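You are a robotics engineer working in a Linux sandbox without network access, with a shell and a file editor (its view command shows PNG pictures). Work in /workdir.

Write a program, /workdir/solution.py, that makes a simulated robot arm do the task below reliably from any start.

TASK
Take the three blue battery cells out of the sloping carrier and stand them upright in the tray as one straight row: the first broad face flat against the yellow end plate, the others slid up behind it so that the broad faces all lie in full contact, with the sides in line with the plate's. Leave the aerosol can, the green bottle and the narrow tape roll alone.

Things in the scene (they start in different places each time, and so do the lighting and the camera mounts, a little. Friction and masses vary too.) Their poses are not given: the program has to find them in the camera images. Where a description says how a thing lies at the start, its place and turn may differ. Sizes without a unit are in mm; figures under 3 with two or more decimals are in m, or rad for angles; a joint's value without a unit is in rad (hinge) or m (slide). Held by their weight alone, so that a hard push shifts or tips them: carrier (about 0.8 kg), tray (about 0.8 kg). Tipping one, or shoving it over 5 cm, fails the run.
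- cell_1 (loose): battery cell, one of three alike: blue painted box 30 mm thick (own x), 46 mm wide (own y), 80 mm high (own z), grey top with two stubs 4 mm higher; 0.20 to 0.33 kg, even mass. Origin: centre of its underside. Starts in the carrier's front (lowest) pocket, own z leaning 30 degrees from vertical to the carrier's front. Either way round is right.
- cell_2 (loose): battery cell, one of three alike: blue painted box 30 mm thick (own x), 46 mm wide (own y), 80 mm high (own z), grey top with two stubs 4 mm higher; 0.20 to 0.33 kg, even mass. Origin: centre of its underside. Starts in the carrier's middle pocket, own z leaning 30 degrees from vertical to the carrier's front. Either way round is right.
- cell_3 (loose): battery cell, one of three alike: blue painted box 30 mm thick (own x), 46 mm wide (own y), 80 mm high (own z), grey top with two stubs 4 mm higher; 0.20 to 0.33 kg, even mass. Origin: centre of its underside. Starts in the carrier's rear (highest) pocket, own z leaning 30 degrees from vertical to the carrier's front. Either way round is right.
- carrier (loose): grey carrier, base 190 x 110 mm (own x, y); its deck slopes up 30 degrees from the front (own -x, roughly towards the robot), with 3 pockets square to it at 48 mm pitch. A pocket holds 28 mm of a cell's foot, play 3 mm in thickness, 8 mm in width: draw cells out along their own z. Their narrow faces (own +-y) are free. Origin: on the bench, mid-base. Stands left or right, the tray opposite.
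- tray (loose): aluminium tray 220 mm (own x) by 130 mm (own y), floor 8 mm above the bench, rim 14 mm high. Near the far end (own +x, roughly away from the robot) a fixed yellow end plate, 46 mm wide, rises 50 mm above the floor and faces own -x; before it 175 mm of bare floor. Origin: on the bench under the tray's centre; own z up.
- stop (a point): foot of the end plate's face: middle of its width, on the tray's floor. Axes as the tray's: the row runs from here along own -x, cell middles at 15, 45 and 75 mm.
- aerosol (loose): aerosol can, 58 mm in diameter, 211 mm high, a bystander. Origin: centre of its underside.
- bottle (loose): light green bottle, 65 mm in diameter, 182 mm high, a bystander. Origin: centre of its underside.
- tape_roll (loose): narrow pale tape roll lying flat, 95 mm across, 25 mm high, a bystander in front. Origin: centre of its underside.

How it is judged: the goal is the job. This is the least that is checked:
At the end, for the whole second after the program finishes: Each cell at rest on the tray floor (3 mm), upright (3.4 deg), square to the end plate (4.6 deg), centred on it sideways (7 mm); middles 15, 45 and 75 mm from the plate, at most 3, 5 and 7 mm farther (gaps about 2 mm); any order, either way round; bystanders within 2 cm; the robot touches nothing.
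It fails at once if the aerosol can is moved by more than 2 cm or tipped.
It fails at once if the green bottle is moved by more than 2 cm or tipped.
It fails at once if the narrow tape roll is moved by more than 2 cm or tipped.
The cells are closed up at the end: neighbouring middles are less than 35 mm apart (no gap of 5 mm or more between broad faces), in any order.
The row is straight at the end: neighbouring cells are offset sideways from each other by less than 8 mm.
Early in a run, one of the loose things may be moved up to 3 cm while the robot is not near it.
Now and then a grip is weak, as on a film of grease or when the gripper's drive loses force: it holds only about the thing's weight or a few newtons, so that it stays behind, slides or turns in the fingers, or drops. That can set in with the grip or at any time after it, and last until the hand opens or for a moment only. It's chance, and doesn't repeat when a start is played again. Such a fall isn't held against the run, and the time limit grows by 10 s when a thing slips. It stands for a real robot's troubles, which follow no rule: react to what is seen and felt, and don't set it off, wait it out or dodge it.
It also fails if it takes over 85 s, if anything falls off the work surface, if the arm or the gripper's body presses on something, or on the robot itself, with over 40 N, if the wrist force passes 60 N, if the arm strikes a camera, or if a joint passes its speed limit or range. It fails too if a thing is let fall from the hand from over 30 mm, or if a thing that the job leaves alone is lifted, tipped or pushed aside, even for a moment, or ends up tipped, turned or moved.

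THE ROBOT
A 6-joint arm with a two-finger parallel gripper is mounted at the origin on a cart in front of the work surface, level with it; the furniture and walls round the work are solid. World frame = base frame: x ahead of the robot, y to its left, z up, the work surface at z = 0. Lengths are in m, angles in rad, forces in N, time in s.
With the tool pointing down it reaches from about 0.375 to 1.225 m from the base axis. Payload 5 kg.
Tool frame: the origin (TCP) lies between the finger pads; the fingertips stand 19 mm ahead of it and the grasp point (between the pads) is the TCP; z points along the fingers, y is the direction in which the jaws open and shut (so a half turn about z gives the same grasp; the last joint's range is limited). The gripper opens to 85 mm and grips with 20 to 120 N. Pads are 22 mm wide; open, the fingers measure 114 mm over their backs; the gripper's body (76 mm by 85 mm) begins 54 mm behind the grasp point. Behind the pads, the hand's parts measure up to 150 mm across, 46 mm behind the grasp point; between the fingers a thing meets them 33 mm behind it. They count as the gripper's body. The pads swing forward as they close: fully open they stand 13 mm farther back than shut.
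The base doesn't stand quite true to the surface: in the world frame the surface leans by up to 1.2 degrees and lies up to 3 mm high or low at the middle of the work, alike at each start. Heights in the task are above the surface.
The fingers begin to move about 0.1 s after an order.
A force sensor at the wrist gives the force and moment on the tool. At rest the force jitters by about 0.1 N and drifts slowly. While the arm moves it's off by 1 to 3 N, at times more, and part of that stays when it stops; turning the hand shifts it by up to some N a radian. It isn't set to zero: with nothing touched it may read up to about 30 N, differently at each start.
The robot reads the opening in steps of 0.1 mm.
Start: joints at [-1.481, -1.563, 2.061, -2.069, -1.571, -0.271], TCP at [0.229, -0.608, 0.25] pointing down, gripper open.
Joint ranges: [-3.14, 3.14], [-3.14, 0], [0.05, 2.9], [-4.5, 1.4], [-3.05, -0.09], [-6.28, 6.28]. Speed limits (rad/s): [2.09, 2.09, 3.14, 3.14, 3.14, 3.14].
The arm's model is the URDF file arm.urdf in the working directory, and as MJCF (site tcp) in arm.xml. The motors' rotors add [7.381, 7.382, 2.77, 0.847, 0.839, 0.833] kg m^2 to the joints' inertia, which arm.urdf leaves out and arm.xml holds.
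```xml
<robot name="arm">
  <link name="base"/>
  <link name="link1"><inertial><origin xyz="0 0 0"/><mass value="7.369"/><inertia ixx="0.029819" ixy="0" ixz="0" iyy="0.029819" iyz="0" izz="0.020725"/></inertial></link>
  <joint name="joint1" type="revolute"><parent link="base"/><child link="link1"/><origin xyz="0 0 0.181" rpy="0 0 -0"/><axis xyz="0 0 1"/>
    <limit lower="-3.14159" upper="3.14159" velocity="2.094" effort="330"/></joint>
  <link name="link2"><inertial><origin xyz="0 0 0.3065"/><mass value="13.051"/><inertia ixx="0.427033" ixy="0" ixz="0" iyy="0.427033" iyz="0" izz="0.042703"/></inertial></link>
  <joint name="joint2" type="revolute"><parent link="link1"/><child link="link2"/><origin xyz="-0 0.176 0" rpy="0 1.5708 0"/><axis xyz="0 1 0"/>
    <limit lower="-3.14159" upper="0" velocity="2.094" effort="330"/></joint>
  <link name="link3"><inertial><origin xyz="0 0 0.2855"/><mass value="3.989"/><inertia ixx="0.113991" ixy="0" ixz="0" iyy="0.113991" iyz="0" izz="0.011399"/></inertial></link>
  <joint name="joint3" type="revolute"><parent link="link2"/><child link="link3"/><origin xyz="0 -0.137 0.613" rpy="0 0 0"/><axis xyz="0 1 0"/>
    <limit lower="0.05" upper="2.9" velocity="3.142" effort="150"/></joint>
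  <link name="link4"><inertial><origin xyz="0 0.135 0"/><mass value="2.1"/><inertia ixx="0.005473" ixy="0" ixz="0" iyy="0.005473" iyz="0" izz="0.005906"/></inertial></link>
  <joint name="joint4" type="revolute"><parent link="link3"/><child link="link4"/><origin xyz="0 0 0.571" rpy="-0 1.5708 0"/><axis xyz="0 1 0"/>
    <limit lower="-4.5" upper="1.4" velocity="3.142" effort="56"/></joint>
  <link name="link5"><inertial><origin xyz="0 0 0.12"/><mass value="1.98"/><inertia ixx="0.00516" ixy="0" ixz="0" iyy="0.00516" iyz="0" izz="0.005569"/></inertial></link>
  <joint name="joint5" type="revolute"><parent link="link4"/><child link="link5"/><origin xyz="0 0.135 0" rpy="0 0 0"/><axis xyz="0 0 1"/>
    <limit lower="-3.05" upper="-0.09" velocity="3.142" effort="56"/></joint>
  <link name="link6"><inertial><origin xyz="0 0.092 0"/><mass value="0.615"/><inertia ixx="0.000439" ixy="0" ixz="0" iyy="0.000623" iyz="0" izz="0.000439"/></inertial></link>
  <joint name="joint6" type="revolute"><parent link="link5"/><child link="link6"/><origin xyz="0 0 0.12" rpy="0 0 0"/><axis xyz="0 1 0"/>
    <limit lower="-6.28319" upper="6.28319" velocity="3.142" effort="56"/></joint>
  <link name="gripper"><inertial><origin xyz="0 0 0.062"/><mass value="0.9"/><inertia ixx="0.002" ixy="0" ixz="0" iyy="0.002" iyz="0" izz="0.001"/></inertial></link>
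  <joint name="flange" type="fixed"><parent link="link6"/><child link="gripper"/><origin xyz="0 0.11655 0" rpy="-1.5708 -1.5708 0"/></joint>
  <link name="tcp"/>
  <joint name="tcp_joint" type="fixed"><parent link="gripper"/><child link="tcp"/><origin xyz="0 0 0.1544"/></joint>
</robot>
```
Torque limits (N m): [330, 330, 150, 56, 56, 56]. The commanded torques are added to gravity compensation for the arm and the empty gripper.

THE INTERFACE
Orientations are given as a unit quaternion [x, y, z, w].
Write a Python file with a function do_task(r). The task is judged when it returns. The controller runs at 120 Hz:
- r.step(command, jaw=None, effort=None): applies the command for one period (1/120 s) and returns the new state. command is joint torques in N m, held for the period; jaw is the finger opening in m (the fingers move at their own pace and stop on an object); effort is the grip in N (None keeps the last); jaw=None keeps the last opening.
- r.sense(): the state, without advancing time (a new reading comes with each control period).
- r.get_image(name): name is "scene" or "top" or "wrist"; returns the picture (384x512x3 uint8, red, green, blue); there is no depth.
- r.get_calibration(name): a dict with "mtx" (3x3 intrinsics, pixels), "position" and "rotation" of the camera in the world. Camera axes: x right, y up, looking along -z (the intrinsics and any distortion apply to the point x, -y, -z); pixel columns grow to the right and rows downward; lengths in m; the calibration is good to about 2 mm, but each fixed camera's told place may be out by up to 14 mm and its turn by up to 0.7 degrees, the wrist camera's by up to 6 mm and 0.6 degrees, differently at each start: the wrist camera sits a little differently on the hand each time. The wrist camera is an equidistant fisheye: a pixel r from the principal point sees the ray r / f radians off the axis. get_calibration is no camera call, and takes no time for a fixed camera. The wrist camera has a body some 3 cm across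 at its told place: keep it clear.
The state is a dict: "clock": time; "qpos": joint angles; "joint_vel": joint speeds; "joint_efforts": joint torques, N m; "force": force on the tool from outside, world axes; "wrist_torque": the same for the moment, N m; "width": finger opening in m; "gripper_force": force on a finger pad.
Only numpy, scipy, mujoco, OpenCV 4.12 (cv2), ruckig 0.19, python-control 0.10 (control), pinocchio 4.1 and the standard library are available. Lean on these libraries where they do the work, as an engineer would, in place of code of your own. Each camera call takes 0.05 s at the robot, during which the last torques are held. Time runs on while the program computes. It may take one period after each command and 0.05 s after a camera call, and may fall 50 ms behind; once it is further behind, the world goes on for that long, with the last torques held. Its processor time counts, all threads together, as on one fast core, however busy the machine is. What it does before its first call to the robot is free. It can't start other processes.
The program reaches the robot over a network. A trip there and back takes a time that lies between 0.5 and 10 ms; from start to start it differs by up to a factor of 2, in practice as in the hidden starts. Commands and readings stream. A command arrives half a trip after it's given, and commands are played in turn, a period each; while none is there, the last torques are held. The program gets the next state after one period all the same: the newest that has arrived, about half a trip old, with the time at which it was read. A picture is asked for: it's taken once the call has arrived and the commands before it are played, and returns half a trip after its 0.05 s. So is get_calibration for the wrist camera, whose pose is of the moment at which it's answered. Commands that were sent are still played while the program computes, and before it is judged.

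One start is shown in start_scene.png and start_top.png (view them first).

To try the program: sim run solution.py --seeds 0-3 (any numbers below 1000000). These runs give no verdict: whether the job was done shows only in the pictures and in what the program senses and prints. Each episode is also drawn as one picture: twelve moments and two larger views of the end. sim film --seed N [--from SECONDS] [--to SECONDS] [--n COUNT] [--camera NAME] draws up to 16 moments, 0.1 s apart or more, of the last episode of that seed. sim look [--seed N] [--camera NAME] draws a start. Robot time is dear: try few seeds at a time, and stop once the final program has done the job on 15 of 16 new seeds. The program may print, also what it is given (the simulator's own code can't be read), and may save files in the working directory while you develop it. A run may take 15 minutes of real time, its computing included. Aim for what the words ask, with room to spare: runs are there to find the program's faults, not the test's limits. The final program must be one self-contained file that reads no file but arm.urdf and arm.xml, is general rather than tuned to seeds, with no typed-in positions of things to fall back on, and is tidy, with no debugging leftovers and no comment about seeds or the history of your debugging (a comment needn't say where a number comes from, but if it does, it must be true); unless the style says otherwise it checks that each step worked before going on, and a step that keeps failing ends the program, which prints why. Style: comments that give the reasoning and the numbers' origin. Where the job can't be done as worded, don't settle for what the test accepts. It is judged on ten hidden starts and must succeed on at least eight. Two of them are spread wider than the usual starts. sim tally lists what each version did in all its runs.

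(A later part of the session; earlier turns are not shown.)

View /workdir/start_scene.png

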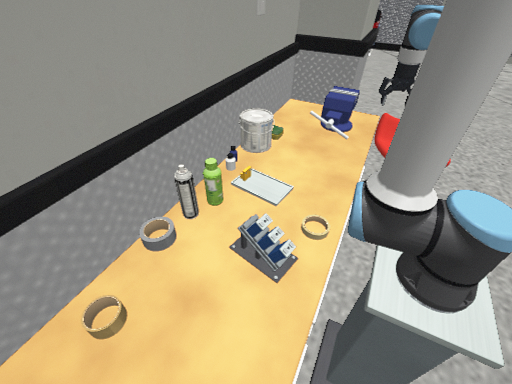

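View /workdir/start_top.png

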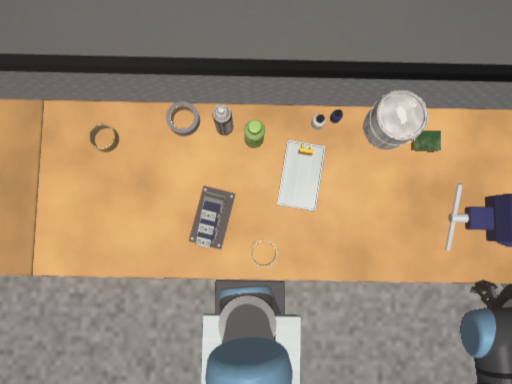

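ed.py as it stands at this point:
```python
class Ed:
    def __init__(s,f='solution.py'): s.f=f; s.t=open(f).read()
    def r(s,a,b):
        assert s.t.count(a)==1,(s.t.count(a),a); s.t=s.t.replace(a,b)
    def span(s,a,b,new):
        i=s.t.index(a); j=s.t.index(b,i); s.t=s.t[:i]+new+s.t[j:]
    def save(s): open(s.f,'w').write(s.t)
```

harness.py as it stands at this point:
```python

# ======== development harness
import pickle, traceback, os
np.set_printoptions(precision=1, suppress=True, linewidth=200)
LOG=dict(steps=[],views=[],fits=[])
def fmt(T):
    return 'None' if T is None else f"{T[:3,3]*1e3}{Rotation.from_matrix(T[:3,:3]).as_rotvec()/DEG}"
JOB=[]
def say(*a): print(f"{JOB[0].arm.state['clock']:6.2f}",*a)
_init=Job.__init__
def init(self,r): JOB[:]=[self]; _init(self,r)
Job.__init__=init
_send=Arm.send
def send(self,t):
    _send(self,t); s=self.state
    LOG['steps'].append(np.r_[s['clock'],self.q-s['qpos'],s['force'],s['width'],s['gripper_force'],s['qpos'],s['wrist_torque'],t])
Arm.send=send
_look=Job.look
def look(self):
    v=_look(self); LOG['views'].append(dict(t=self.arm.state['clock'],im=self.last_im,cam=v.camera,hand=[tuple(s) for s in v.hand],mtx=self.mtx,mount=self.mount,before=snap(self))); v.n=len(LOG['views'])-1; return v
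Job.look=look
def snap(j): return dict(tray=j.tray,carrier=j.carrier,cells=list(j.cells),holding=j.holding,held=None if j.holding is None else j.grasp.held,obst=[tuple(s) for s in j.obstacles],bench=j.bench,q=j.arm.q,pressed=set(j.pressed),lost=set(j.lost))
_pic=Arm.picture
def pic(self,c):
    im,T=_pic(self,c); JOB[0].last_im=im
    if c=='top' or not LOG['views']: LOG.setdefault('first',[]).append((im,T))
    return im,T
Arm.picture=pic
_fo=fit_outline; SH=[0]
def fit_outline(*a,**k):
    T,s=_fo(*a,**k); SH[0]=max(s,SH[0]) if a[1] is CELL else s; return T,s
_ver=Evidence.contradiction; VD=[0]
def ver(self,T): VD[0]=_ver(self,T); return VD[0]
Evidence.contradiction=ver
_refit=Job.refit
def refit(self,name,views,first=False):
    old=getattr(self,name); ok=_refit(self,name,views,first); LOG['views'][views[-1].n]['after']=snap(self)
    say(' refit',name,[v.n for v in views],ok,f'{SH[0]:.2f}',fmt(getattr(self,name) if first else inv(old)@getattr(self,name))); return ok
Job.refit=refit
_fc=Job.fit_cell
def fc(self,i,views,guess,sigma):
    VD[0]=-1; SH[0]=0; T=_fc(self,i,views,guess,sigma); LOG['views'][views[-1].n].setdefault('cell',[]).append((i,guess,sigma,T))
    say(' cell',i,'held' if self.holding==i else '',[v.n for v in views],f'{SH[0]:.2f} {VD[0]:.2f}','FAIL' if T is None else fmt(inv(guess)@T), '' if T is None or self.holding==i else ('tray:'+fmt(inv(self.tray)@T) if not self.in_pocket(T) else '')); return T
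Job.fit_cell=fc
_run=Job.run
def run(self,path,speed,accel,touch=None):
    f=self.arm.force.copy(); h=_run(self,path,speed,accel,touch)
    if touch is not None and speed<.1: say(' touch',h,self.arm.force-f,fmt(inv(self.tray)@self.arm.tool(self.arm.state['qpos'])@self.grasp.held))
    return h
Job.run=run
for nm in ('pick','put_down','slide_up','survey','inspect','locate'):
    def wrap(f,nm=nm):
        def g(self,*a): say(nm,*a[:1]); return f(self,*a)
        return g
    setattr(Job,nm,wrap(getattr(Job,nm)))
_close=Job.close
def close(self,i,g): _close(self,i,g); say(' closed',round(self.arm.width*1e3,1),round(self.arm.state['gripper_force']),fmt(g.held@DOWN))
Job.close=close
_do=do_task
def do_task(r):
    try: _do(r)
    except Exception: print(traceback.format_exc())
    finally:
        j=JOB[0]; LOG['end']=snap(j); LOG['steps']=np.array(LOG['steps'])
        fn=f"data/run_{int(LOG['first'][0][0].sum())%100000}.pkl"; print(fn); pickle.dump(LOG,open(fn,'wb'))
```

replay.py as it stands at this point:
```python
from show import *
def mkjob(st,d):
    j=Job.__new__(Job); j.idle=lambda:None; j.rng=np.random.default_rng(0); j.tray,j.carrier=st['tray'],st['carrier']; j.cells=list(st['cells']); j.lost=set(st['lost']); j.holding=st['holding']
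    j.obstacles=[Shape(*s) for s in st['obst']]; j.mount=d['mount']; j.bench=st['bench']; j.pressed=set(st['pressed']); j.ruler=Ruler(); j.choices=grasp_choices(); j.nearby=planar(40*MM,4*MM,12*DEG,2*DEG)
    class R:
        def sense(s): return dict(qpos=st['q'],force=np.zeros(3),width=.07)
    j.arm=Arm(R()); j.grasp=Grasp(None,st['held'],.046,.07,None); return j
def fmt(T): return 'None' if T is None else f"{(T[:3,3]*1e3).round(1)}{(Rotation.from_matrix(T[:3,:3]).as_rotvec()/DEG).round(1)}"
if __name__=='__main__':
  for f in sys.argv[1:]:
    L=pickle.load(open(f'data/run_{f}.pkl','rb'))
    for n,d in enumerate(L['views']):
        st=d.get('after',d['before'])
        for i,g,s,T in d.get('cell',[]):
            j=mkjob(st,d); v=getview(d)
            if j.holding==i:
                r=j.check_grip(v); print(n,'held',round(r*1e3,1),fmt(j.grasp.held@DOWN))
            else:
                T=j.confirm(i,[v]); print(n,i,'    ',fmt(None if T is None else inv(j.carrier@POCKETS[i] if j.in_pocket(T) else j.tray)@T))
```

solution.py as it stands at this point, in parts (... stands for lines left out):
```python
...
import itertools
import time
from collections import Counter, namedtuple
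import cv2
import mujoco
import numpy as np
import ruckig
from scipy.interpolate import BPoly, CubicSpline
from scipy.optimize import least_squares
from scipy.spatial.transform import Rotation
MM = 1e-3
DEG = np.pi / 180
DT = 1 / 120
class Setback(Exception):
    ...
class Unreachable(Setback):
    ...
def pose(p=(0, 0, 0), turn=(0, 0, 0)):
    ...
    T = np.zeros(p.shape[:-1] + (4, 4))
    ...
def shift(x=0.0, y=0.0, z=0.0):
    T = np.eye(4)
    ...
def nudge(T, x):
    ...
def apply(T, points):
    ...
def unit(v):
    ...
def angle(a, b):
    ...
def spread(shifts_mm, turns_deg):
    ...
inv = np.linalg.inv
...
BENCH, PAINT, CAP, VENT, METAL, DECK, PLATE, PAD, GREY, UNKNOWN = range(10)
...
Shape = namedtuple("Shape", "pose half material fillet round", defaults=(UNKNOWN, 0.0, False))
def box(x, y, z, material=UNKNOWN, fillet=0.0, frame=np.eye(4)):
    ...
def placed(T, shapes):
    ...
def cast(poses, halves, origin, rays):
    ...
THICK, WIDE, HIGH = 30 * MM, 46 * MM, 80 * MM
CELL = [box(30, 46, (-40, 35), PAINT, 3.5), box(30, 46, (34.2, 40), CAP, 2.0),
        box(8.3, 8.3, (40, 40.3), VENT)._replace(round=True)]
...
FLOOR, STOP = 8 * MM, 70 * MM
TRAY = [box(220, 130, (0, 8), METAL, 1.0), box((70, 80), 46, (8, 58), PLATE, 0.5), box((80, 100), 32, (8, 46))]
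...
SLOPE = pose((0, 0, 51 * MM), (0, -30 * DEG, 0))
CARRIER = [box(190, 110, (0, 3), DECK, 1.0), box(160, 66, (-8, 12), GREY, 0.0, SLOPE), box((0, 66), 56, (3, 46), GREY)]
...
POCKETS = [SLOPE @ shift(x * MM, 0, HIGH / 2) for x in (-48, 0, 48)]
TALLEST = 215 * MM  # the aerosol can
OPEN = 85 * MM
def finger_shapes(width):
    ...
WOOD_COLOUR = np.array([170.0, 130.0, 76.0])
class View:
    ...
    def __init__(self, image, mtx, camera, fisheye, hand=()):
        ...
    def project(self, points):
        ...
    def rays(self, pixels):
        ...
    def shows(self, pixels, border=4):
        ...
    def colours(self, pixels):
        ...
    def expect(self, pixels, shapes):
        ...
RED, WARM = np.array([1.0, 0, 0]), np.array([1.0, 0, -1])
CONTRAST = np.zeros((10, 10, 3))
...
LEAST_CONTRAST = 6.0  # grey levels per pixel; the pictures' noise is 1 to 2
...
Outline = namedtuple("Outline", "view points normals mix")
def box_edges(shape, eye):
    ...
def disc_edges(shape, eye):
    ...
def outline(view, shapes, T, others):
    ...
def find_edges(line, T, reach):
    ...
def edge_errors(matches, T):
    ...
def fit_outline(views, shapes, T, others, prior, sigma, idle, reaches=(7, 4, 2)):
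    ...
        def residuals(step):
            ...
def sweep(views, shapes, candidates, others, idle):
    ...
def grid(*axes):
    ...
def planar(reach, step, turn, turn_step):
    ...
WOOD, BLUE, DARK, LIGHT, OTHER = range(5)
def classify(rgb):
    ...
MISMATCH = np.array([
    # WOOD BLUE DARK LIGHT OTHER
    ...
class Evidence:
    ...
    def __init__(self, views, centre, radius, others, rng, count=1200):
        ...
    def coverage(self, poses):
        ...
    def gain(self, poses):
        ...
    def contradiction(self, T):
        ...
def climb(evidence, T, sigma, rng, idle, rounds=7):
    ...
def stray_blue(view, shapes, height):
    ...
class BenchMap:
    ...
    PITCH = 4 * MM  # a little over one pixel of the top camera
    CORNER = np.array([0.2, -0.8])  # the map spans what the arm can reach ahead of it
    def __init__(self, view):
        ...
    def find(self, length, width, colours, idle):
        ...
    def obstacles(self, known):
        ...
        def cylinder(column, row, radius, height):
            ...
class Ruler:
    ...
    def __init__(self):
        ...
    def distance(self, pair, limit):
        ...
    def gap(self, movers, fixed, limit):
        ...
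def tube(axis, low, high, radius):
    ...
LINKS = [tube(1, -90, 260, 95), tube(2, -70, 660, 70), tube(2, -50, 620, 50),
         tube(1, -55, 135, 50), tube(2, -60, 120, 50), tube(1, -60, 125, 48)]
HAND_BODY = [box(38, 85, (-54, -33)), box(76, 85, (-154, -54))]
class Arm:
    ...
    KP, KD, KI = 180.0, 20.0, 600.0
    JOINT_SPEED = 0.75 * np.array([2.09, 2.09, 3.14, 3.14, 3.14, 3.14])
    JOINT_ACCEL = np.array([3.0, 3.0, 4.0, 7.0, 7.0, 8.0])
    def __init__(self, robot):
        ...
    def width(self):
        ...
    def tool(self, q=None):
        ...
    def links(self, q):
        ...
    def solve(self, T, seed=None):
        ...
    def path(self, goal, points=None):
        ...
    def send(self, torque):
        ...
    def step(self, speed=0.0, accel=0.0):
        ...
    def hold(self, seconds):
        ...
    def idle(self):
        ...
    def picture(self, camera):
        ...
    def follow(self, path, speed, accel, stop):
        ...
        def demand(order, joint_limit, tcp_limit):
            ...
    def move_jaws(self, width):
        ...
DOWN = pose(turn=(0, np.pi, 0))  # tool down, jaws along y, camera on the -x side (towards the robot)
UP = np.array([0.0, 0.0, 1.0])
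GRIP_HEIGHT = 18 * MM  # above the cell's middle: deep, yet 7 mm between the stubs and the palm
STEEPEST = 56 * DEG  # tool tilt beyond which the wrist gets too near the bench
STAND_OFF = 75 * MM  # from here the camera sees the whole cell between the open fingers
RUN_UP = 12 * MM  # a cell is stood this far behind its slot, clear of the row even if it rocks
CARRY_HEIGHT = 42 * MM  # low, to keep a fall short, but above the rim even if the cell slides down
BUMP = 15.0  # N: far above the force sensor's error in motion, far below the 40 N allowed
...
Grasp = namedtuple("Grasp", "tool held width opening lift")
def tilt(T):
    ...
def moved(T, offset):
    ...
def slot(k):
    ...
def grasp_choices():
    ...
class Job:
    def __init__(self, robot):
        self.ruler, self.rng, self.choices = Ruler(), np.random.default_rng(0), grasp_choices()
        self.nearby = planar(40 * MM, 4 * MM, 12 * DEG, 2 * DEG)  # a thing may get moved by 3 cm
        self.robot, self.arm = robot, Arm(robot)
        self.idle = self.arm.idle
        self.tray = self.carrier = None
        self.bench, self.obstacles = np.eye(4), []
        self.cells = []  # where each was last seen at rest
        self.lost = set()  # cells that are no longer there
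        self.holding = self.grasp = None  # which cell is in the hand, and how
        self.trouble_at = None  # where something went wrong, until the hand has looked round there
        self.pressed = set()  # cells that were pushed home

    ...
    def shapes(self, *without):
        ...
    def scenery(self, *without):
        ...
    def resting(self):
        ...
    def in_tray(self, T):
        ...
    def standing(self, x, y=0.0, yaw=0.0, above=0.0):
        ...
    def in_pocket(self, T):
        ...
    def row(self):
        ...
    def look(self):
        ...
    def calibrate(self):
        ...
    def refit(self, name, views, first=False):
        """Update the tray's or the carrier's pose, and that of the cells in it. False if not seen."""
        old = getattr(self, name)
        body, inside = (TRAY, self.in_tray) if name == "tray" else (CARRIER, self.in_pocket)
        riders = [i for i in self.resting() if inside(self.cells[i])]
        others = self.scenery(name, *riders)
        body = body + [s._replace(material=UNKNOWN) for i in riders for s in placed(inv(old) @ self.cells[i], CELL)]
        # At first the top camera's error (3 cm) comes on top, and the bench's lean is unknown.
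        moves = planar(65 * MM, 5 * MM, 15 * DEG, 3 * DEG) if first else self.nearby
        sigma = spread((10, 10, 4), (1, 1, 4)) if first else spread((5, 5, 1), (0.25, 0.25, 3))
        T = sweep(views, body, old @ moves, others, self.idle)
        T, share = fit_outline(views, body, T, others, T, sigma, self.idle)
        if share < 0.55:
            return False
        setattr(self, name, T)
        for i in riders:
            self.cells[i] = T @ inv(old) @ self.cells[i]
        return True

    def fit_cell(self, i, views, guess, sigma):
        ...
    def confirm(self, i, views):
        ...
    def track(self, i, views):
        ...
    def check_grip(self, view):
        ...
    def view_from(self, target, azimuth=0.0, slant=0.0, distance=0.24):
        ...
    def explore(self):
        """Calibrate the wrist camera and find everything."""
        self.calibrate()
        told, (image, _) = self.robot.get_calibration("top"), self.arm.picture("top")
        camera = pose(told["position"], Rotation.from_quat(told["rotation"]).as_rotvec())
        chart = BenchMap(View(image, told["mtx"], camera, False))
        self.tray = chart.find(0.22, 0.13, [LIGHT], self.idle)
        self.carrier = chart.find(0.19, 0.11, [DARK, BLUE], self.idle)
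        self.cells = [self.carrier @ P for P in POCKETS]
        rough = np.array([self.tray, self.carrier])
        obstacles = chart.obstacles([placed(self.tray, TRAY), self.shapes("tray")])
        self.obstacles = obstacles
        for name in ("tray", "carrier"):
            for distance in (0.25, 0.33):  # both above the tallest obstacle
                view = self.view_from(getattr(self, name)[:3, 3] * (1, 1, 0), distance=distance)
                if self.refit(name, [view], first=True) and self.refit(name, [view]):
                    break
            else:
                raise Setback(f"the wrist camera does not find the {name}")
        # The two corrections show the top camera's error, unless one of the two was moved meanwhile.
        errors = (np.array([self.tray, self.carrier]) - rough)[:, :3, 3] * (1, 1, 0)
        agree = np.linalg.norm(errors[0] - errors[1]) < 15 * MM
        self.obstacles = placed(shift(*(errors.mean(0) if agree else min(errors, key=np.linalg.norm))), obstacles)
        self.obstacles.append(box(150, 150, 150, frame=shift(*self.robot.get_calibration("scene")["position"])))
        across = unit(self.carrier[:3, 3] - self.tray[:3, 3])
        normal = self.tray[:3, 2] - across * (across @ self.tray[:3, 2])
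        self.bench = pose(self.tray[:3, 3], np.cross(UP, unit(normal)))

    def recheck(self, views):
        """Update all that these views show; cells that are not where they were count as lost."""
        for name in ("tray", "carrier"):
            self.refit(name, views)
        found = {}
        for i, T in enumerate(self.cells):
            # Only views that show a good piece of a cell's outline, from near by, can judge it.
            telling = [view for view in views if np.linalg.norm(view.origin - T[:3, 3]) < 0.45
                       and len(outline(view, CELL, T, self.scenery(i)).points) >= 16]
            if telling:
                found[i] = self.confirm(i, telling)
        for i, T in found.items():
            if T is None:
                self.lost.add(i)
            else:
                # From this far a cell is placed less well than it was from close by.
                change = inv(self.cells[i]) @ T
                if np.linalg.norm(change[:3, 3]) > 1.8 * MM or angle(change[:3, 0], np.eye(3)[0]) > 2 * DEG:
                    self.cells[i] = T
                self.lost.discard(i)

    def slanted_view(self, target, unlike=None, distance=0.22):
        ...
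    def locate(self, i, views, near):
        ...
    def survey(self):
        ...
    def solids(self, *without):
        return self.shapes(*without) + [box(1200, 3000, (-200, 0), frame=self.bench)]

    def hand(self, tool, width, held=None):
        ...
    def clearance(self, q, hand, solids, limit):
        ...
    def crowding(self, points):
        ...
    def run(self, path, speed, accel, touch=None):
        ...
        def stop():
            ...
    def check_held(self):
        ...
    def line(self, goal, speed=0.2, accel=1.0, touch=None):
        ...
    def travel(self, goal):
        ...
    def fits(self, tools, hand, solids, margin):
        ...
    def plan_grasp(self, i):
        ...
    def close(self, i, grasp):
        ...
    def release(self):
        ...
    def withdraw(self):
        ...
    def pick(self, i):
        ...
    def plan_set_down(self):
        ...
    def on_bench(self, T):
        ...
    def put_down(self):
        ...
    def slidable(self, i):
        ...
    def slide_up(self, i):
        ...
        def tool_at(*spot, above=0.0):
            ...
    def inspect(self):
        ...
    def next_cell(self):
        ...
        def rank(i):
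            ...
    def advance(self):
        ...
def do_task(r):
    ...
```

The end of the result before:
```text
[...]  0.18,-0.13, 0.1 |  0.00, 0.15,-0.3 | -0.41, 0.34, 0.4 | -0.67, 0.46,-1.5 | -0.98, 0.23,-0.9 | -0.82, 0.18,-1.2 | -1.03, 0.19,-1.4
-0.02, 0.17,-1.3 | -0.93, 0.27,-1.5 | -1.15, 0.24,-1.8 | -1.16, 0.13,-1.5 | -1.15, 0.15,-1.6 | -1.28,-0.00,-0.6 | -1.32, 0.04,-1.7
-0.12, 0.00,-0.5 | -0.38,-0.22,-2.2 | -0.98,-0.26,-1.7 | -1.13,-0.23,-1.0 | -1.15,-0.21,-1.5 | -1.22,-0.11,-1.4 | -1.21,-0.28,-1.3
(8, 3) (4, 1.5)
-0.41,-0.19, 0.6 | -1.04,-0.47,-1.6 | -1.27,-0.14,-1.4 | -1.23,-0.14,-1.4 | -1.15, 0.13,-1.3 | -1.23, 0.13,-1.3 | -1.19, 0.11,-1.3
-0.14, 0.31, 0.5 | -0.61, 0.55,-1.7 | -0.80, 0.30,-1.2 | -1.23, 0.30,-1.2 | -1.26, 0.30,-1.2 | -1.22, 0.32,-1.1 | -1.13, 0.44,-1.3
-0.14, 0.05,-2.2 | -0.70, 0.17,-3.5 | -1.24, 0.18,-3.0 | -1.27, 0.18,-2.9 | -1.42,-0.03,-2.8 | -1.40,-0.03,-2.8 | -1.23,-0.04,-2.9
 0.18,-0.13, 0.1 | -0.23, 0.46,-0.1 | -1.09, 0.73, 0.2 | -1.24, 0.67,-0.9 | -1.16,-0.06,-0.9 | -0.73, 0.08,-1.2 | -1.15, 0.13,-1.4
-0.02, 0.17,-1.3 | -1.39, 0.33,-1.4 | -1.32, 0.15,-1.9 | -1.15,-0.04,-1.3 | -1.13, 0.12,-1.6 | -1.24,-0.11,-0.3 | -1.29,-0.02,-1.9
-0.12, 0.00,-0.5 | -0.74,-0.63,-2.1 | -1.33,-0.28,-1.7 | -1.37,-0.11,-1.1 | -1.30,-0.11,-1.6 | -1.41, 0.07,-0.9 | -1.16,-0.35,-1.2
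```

```bash
cd /workdir; python - <<'E'
from ed import Ed
e=Ed()
e.r("spread((10, 10, 4), (1, 1, 4)) if first else spread((5, 5, 1), (0.25, 0.25, 3))","spread((10, 10, 5), (2, 2, 4)) if first else spread((5, 5, 2), (0.5, 0.8, 3))")
e.span("        across = unit(self.carrier","\n    def recheck","")
e.r("self.bench, self.obstacles = np.eye(4), []","self.obstacles = []")
e.r("        return self.shapes(*without) + [box(1200, 3000, (-200, 0), frame=self.bench)]","""        \"\"\"As shapes(), with the bench: the plane that tray and carrier stand on.\"\"\"
        across = unit(self.carrier[:3, 3] - self.tray[:3, 3])
        normal = unit(self.tray[:3, 2] - across * (across @ self.tray[:3, 2]))
        bench = box(1200, 3000, (-200, 0), frame=pose(self.tray[:3, 3], np.cross(UP, normal)))
        return self.shapes(*without) + [bench]""")
e.save()
E
sed -i "s/,bench=j.bench//" harness.py; sed -i "s/ j.bench=st\['bench'\];//" replay.py
cat > mk.sh <<'E'
(cat solution.py harness.py; echo "STAGES=$2"; cat stage.py) > $1
E
sh mk.sh s1.py "{1:('mid',0,0,0,(52,0,0),0)}"; sh mk.sh s2.py "{3:('tray',-0.06,0.03,10,(-54,0,0),.008)}";  sh mk.sh s3.py "{2:('carrier',0,-0.135,0,(-52,0,0),.0)}"
(sim run s1.py --seeds 8 >o1; sim run s2.py --seeds 9 > o2; sim run s3.py --seeds 10 > o3); cat o1 o2 o3 | grep -v "refit.*True\|held\|touch"
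```

```text
seed 8: ran (58.07 s, 0.5 s of it while the program computed)
  peaks (forces smoothed over 0.04 s; joint_speed as a share of its limit): {'wrist_N': 9.21, 'joint_speed': 0.75}
  printed:
      4.67 pick 0
      6.15  cell 0  [2] 0.99 0.04 [ 0.4 -0.5  0.3][-0.1  0.2 -0. ] 
      7.33  closed 45.3 67 [ 0.  0. 18.][-0.  0.  0.]
     12.91 STAGED ('mid', 0, 0, 0, (52, 0, 0), 0)
    At 12.9 s: the cell slipped out of the fingers.
     12.91 survey
     17.02 locate 0
     17.58  cell 0  [4, 5, 6] 1.00 0.06 [ 0.6 -1.7 -0.2][-2.2  0.9 -3. ] tray:[-24.2 185.3  23.3][  -8.4  120.9 -122.5]
     17.94  cell 0  [4, 5, 6] 1.00 0.08 [ 0. -0. -0.][-0.  0. -0.] tray:[-23.9 185.5  21.9][  -8.6  120.7 -123. ]
     18.01  cell 1  [5, 6] 1.00 0.02 [-1.3  0.   0.3][-0.6 -0.6  0.2] 
     18.05  cell 2  [5] 1.00 0.01 [-1.2  3.   0.1][-0.3 -0.5 -0.3] 
     18.05 pick 0
     19.54  cell 0  [7] 0.99 0.06 [-0.   0.7  0.1][-0.7  0.3 -1.4] tray:[-23.9 185.4  21.2][  -9.9  122.1 -123.2]
     20.58  closed 29.1 64 [ 2.1  0.  23.3][35.2 35.2 84.9]
     21.73 put_down
     25.97  cell 0  [11] 0.89 0.03 [-0.  -1.9 -0.3][ 0.  -0.   0.9] tray:[-44.7  -1.9  47.7][ 0.  -0.   0.9]
     26.47 slide_up 0
     28.09  cell 0  [12] 1.00 0.10 [ 1.1 -0.  -0. ][0.1 0.1 0.1] tray:[-43.6  -1.9  48. ][0.1 0.1 1. ]
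     29.12  closed 45.3 67 [-0.  0. 18.][-0.1  0.1  0. ]
     32.90  cell 0  [13] 1.00 0.04 [-0.9  0.2 -0.2][ 0.1  0.1 -0.1] tray:[55.   0.2 47.8][ 0.1  0.1 -0.1]
     32.90 pick 1
     34.50  cell 1  [14] 0.99 0.02 [0.1 0.3 0.1][0.  0.  0.3] 
     35.61  closed 45.3 67 [ 0.  0. 18.][-0.  0.  0.]
     36.77 put_down
     40.95  cell 1  [18] 1.00 0.05 [-0.6  0.3  0.3][ 0.2  0.1 -0.5] tray:[13.4 -0.2 48.3][ 0.2  0.1 -0.5]
     40.95 slide_up 1
     41.40  closed 45.3 67 [ 0.   0.  17.7][-0.2  0.1  0. ]
     44.19  cell 1  [19] 1.00 0.05 [-0.3  0.2 -0.1][ 0.1  0.  -0.3] tray:[25.8  0.3 47.9][ 0.1  0.  -0.3]
     44.19 pick 2
     45.76  cell 2  [20] 0.97 0.04 [ 0.1  2.2 -0.1][-0.1  0.6  0.1] 
     46.82  closed 45.3 67 [ 0.  0. 18.][-0.  0.  0.]
     47.97 put_down
     51.97  cell 2  [24] 1.00 0.08 [-0.5  0.1  0.3][ 0.1  0.1 -0.2] tray:[-16.8  -0.3  48.3][ 0.1  0.1 -0.2]
     51.97 slide_up 2
     52.46  closed 45.3 67 [-0.   0.  17.7][-0.1  0.1  0. ]
     55.26  cell 2  [25] 1.00 0.06 [-0.1  0.4 -0. ][ 0.1  0.1 -0.5] tray:[-4.2  0.6 48. ][ 0.1  0.1 -0.5]
     55.26 inspect
     56.44  refit carrier [26] False 0.00 [0. 0. 0.][ 0.  0. -0.]
     56.48  cell 0  [26] 1.00 0.09 [ 0.4  0.1 -0. ][ 0.   0.  -0.3] tray:[55.5  0.3 48. ][ 0.   0.  -0.4]
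     56.51  cell 1  [26] 1.00 0.06 [-0.1 -0.1 -0. ][ 0.  -0.   0.2] tray:[25.7  0.2 48. ][ 0.  -0.  -0.1]
     56.55  cell 2  [26] 1.00 0.06 [-0.3 -0.2 -0. ][0.  0.  0.3] tray:[-4.5  0.3 48. ][ 0.   0.  -0.2]
    The row is finished after 56.5 s.
    data/run_23394.pkl
seed 8 drawn, picture: /workdir/pics/film_12_8.png
1 run
seed 9: stopped at 85.00 s: out of time (85.0 s, 0.51 s of it while the program computed)
  peaks (forces smoothed over 0.04 s; joint_speed as a share of its limit): {'wrist_N': 7.69, 'joint_speed': 0.75}
  printed:
      5.13 pick 0
      6.67  cell 0  [2] 0.99 0.05 [-0.2  0.3 -0. ][-0.   0.4 -0.1] 
      7.79  closed 45.3 67 [ 0.  0. 18.][-0.  0. -0.]
      9.10 put_down
     14.35  cell 0  [6] 0.97 0.02 [-0.2  0.2  0.5][-0.  -0.1  0.4] tray:[43.5  0.1 48.5][-0.  -0.1  0.4]
     14.35 slide_up 0
     14.83  closed 45.3 67 [-0.   0.  17.5][ 0.  -0.1  0. ]
     17.64  cell 0  [7] 1.00 0.05 [-1.3  0.  -0.2][-0.   0.   0.1] tray:[55.1  0.  47.8][-0.   0.   0.1]
     17.64 pick 1
     19.39  cell 1  [8] 0.97 0.03 [-0.4  1.5 -0.3][-0.1  1.1 -0.1] 
     20.47  closed 45.3 67 [ 0.  0. 18.][ 0. -0.  0.]
     21.62 put_down
     25.89  cell 1  [12] 0.98 0.05 [-0.5  0.1  0.4][0.  0.1 0.1] tray:[13.5  0.  48.4][0.  0.1 0.1]
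     25.89 slide_up 1
     26.37  closed 45.3 67 [-0.   0.  17.6][-0.   0.1  0. ]
     29.16  cell 1  [13] 1.00 0.05 [-0.6  0.2  0. ][-0.   0.1  0. ] tray:[25.7  0.2 48. ][-0.   0.1  0.1]
     29.16 pick 2
     30.84  cell 2  [14] 0.98 0.05 [-0.1 -0.5  0.1][-0.1  0.8  0.2] 
     31.88  closed 45.3 67 [ 0.  0. 18.][ 0.  0. -0.]
     38.06 STAGED ('tray', -0.06, 0.03, 10, (-54, 0, 0), 0.008)
    At 38.1 s: the cell slipped out of the fingers.
     38.06 survey
     39.92  cell 0  [16] 1.00 0.08 [0.3 0.  0. ][-0.  -0.  -0.1] tray:[55.3  0.1 48. ][-0. -0.  0.]
     39.96  cell 1  [16] 1.00 0.06 [-0.4  0.1  0.1][-0.   0.1 -0.1] tray:[25.3  0.3 48.1][-0.   0.1 -0. ]
     42.39 locate 2
     42.86  cell 2  [16, 17, 18] 0.99 0.09 [ 0.9 -2.4 -0.8][-3.4 -0.5 -4. ] tray:[-54.3 -50.9  37.4][ -15.7  112.3 -127.6]
     43.20  cell 0  [16, 17, 18] 0.99 0.14 [-0.9 -0.2  0.6][ 0.   0.  -0.1] tray:[54.1 -0.2 48.6][ 0.  0. -0.]
     43.33  cell 1  [16, 17, 18] 1.00 0.08 [-0.9 -0.2  0.5][ 0.  -0.  -0.2] tray:[24.8 -0.  48.5][ 0.  -0.  -0.2]
     43.40  cell 2  [16, 17, 18] 0.99 0.07 [ 0.  -0.1 -0. ][-0.1  0.  -0.1] tray:[-53.6 -49.8  35.6][ -15.5  112.3 -127.4]
     43.40 pick 2
     44.96  cell 2  [19] 0.97 0.10 [-1.3 -0.2 -0.2][-0.7  0.3  0.1] tray:[-52.3 -49.3  35.7][ -15.2  113.1 -126.8]
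     46.00  closed 29.1 66 [ 2.1  0.  23.3][35.2 35.2 84.9]
     47.15 put_down
     51.42  cell 2  [23] 0.91 0.05 [0.  2.1 0.8][0.1 0.  0.5] tray:[-18.4  -0.   48.8][ 0.   0.1 90.5]
     52.04 pick 2
     53.83  cell 2  [24] 1.00 0.09 [-0.3 -0.4 -0.1][-0.1  0.  -0.6] tray:[-18.8   0.2  47.9][ -0.    0.1 -90.1]
     54.88  closed 29.4 65 [-0.  0. 18.][ 0. -0. 90.]
     56.02 put_down
     58.80  cell 2  [28] 0.96 0.06 [0.3 0.4 0.1][0.1 0.  0.2] tray:[-16.3   0.2  48.1][ 0.1  0.1 90.2]
     59.30 pick 2
     59.86  cell 2  [29] 1.00 0.04 [ 0.  -0.6 -0. ][-0.1  0.  -0.1] tray:[-17.    0.1  48. ][ -0.1   0.1 -89.9]
     60.89  closed 29.4 65 [ 0.  0. 18.][ 0. -0. 90.]
     62.03 put_down
     64.80  cell 2  [33] 0.95 0.07 [0.1 0.4 0.2][ 0.1 -0.  -0.1] tray:[-16.3   0.1  48.2][ 0.1  0.1 89.9]
     65.30 pick 2
     65.85  cell 2  [34] 1.00 0.05 [-0.   0.6  0. ][ 0.1 -0.   0.1] tray:[-16.9   0.   48. ][ 0.1  0.1 89.9]
     66.88  closed 29.4 65 [ 0. -0. 18.][ -0.   0. -90.]
     68.03 put_down
     70.82  cell 2  [38] 0.95 0.05 [-0.2 -0.3  0.2][-0.1 -0.   0. ] tray:[-16.2   0.1  48.2][ -0.1   0.1 -90. ]
     71.32 pick 2
     71.88  cell 2  [39] 1.00 0.09 [ 0.  -0.6  0. ][-0.1  0.   0.1] tray:[-16.8   0.1  48. ][ -0.1   0.1 -89.8]
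     72.92  closed 29.4 65 [-0. -0. 18.][ 0. -0. 90.]
     74.07 put_down
     76.86  cell 2  [43] 0.95 0.04 [0.3 0.3 0.2][ 0.1 -0.   0.1] tray:[-16.2   0.2  48.2][ 0.1  0.1 90.1]
     77.36 pick 2
     77.92  cell 2  [44] 1.00 0.09 [ 0.1 -0.6  0. ][-0.1  0.   0. ] tray:[-16.9   0.2  48. ][ -0.1   0.1 -89.9]
     78.96  closed 29.4 65 [ 0.  0. 18.][ 0.  0. 90.]
     80.11 put_down
     82.94  cell 2  [48] 0.95 0.05 [0.2 0.3 0.2][ 0.1 -0.  -0.1] tray:[-16.1   0.1  48.2][ 0.1  0.1 89.9]
     83.44 pick 2
     83.99  cell 2  [49] 1.00 0.10 [-0.   0.6  0. ][ 0.1 -0.   0.1] tray:[-16.8   0.1  48. ][ 0.1  0.1 90. ]
    data/run_20497.pkl
seed 9 drawn, picture: /workdir/pics/film_13_9.png
1 run
seed 10: ran (42.55 s, 0.41 s of it while the program computed)
  peaks (forces smoothed over 0.04 s; joint_speed as a share of its limit): {'wrist_N': 7.8, 'joint_speed': 0.75}
  printed:
      4.53 pick 0
      6.11  cell 0  [2] 0.97 0.03 [-0.2  1.2  0. ][ 0.   0.4 -0.3] 
      7.25  closed 45.3 67 [ 0.  0. 18.][ 0. -0. -0.]
      8.40 put_down
     13.33  cell 0  [6] 1.00 0.03 [-0.3  0.6 -0.2][-0.   0.   0.1] tray:[43.4  0.  47.8][-0.   0.   0.1]
     13.33 slide_up 0
     13.93  closed 45.3 68 [-0.   0.  18.2][ 0.  0. -0.]
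     16.71  cell 0  [7] 1.00 0.03 [-1.  -0.  -0.3][-0.  -0.  -0.1] tray:[55.2  0.  47.7][-0.  -0.  -0.1]
     16.71 pick 1
     18.27  cell 1  [8] 0.96 0.00 [-0.1  1.5  0.1][ 0.2  0.3 -0. ] 
     19.32  closed 45.3 67 [ 0.  0. 18.][ 0.  0. -0.]
    At 20.5 s: the goal is out of reach or taken.
     20.48 put_down
     25.15  cell 1  [12] 1.00 0.06 [-0.4  0.6  0.2][-0.   0.1 -0.1] tray:[13.3 -0.  48.2][-0.   0.1 -0.1]
     25.15 slide_up 1
     25.69  closed 45.3 67 [-0.   0.  17.8][ 0.   0.1 -0. ]
     28.48  cell 1  [13] 1.00 0.07 [-0.4  0.2 -0. ][-0.   0.  -0.1] tray:[25.6  0.3 48. ][-0.   0.  -0.2]
     28.48 pick 2
     29.96  cell 2  [14] 0.97 0.01 [-0.1 -1.5  0. ][ 0.2  0.3 -0.1] 
     30.99  closed 45.3 67 [ 0.  0. 18.][0. 0. 0.]
     32.16 put_down
     36.54  cell 2  [18] 1.00 0.03 [-0.3  0.6  0.1][-0.   0.1  0. ] tray:[-16.5  -0.1  48.1][-0.   0.1  0. ]
     36.54 slide_up 2
     36.98  closed 45.3 67 [-0.   0.  17.9][ 0.   0.1 -0. ]
     39.77  cell 2  [19] 1.00 0.06 [-0.4  0.2 -0. ][-0.   0.1 -0.1] tray:[-4.2  0.3 48. ][-0.   0.1 -0.1]
     39.77 inspect
     40.94  cell 0  [20] 1.00 0.07 [ 0.2  0.  -0.1][0.  0.  0.2] tray:[55.4  0.  47.9][0.  0.  0.1]
     40.98  cell 1  [20] 1.00 0.05 [-0. -0. -0.][-0.   0.   0.2] tray:[25.6  0.3 48. ][-0.   0.   0.1]
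     41.03  cell 2  [20] 1.00 0.08 [-0.3  0.  -0. ][-0.   0.   0.2] tray:[-4.5  0.4 48. ][-0.   0.   0.1]
    The row is finished after 41.0 s.
    data/run_10868.pkl
seed 10 drawn, picture: /workdir/pics/film_14_10.png
1 run
```

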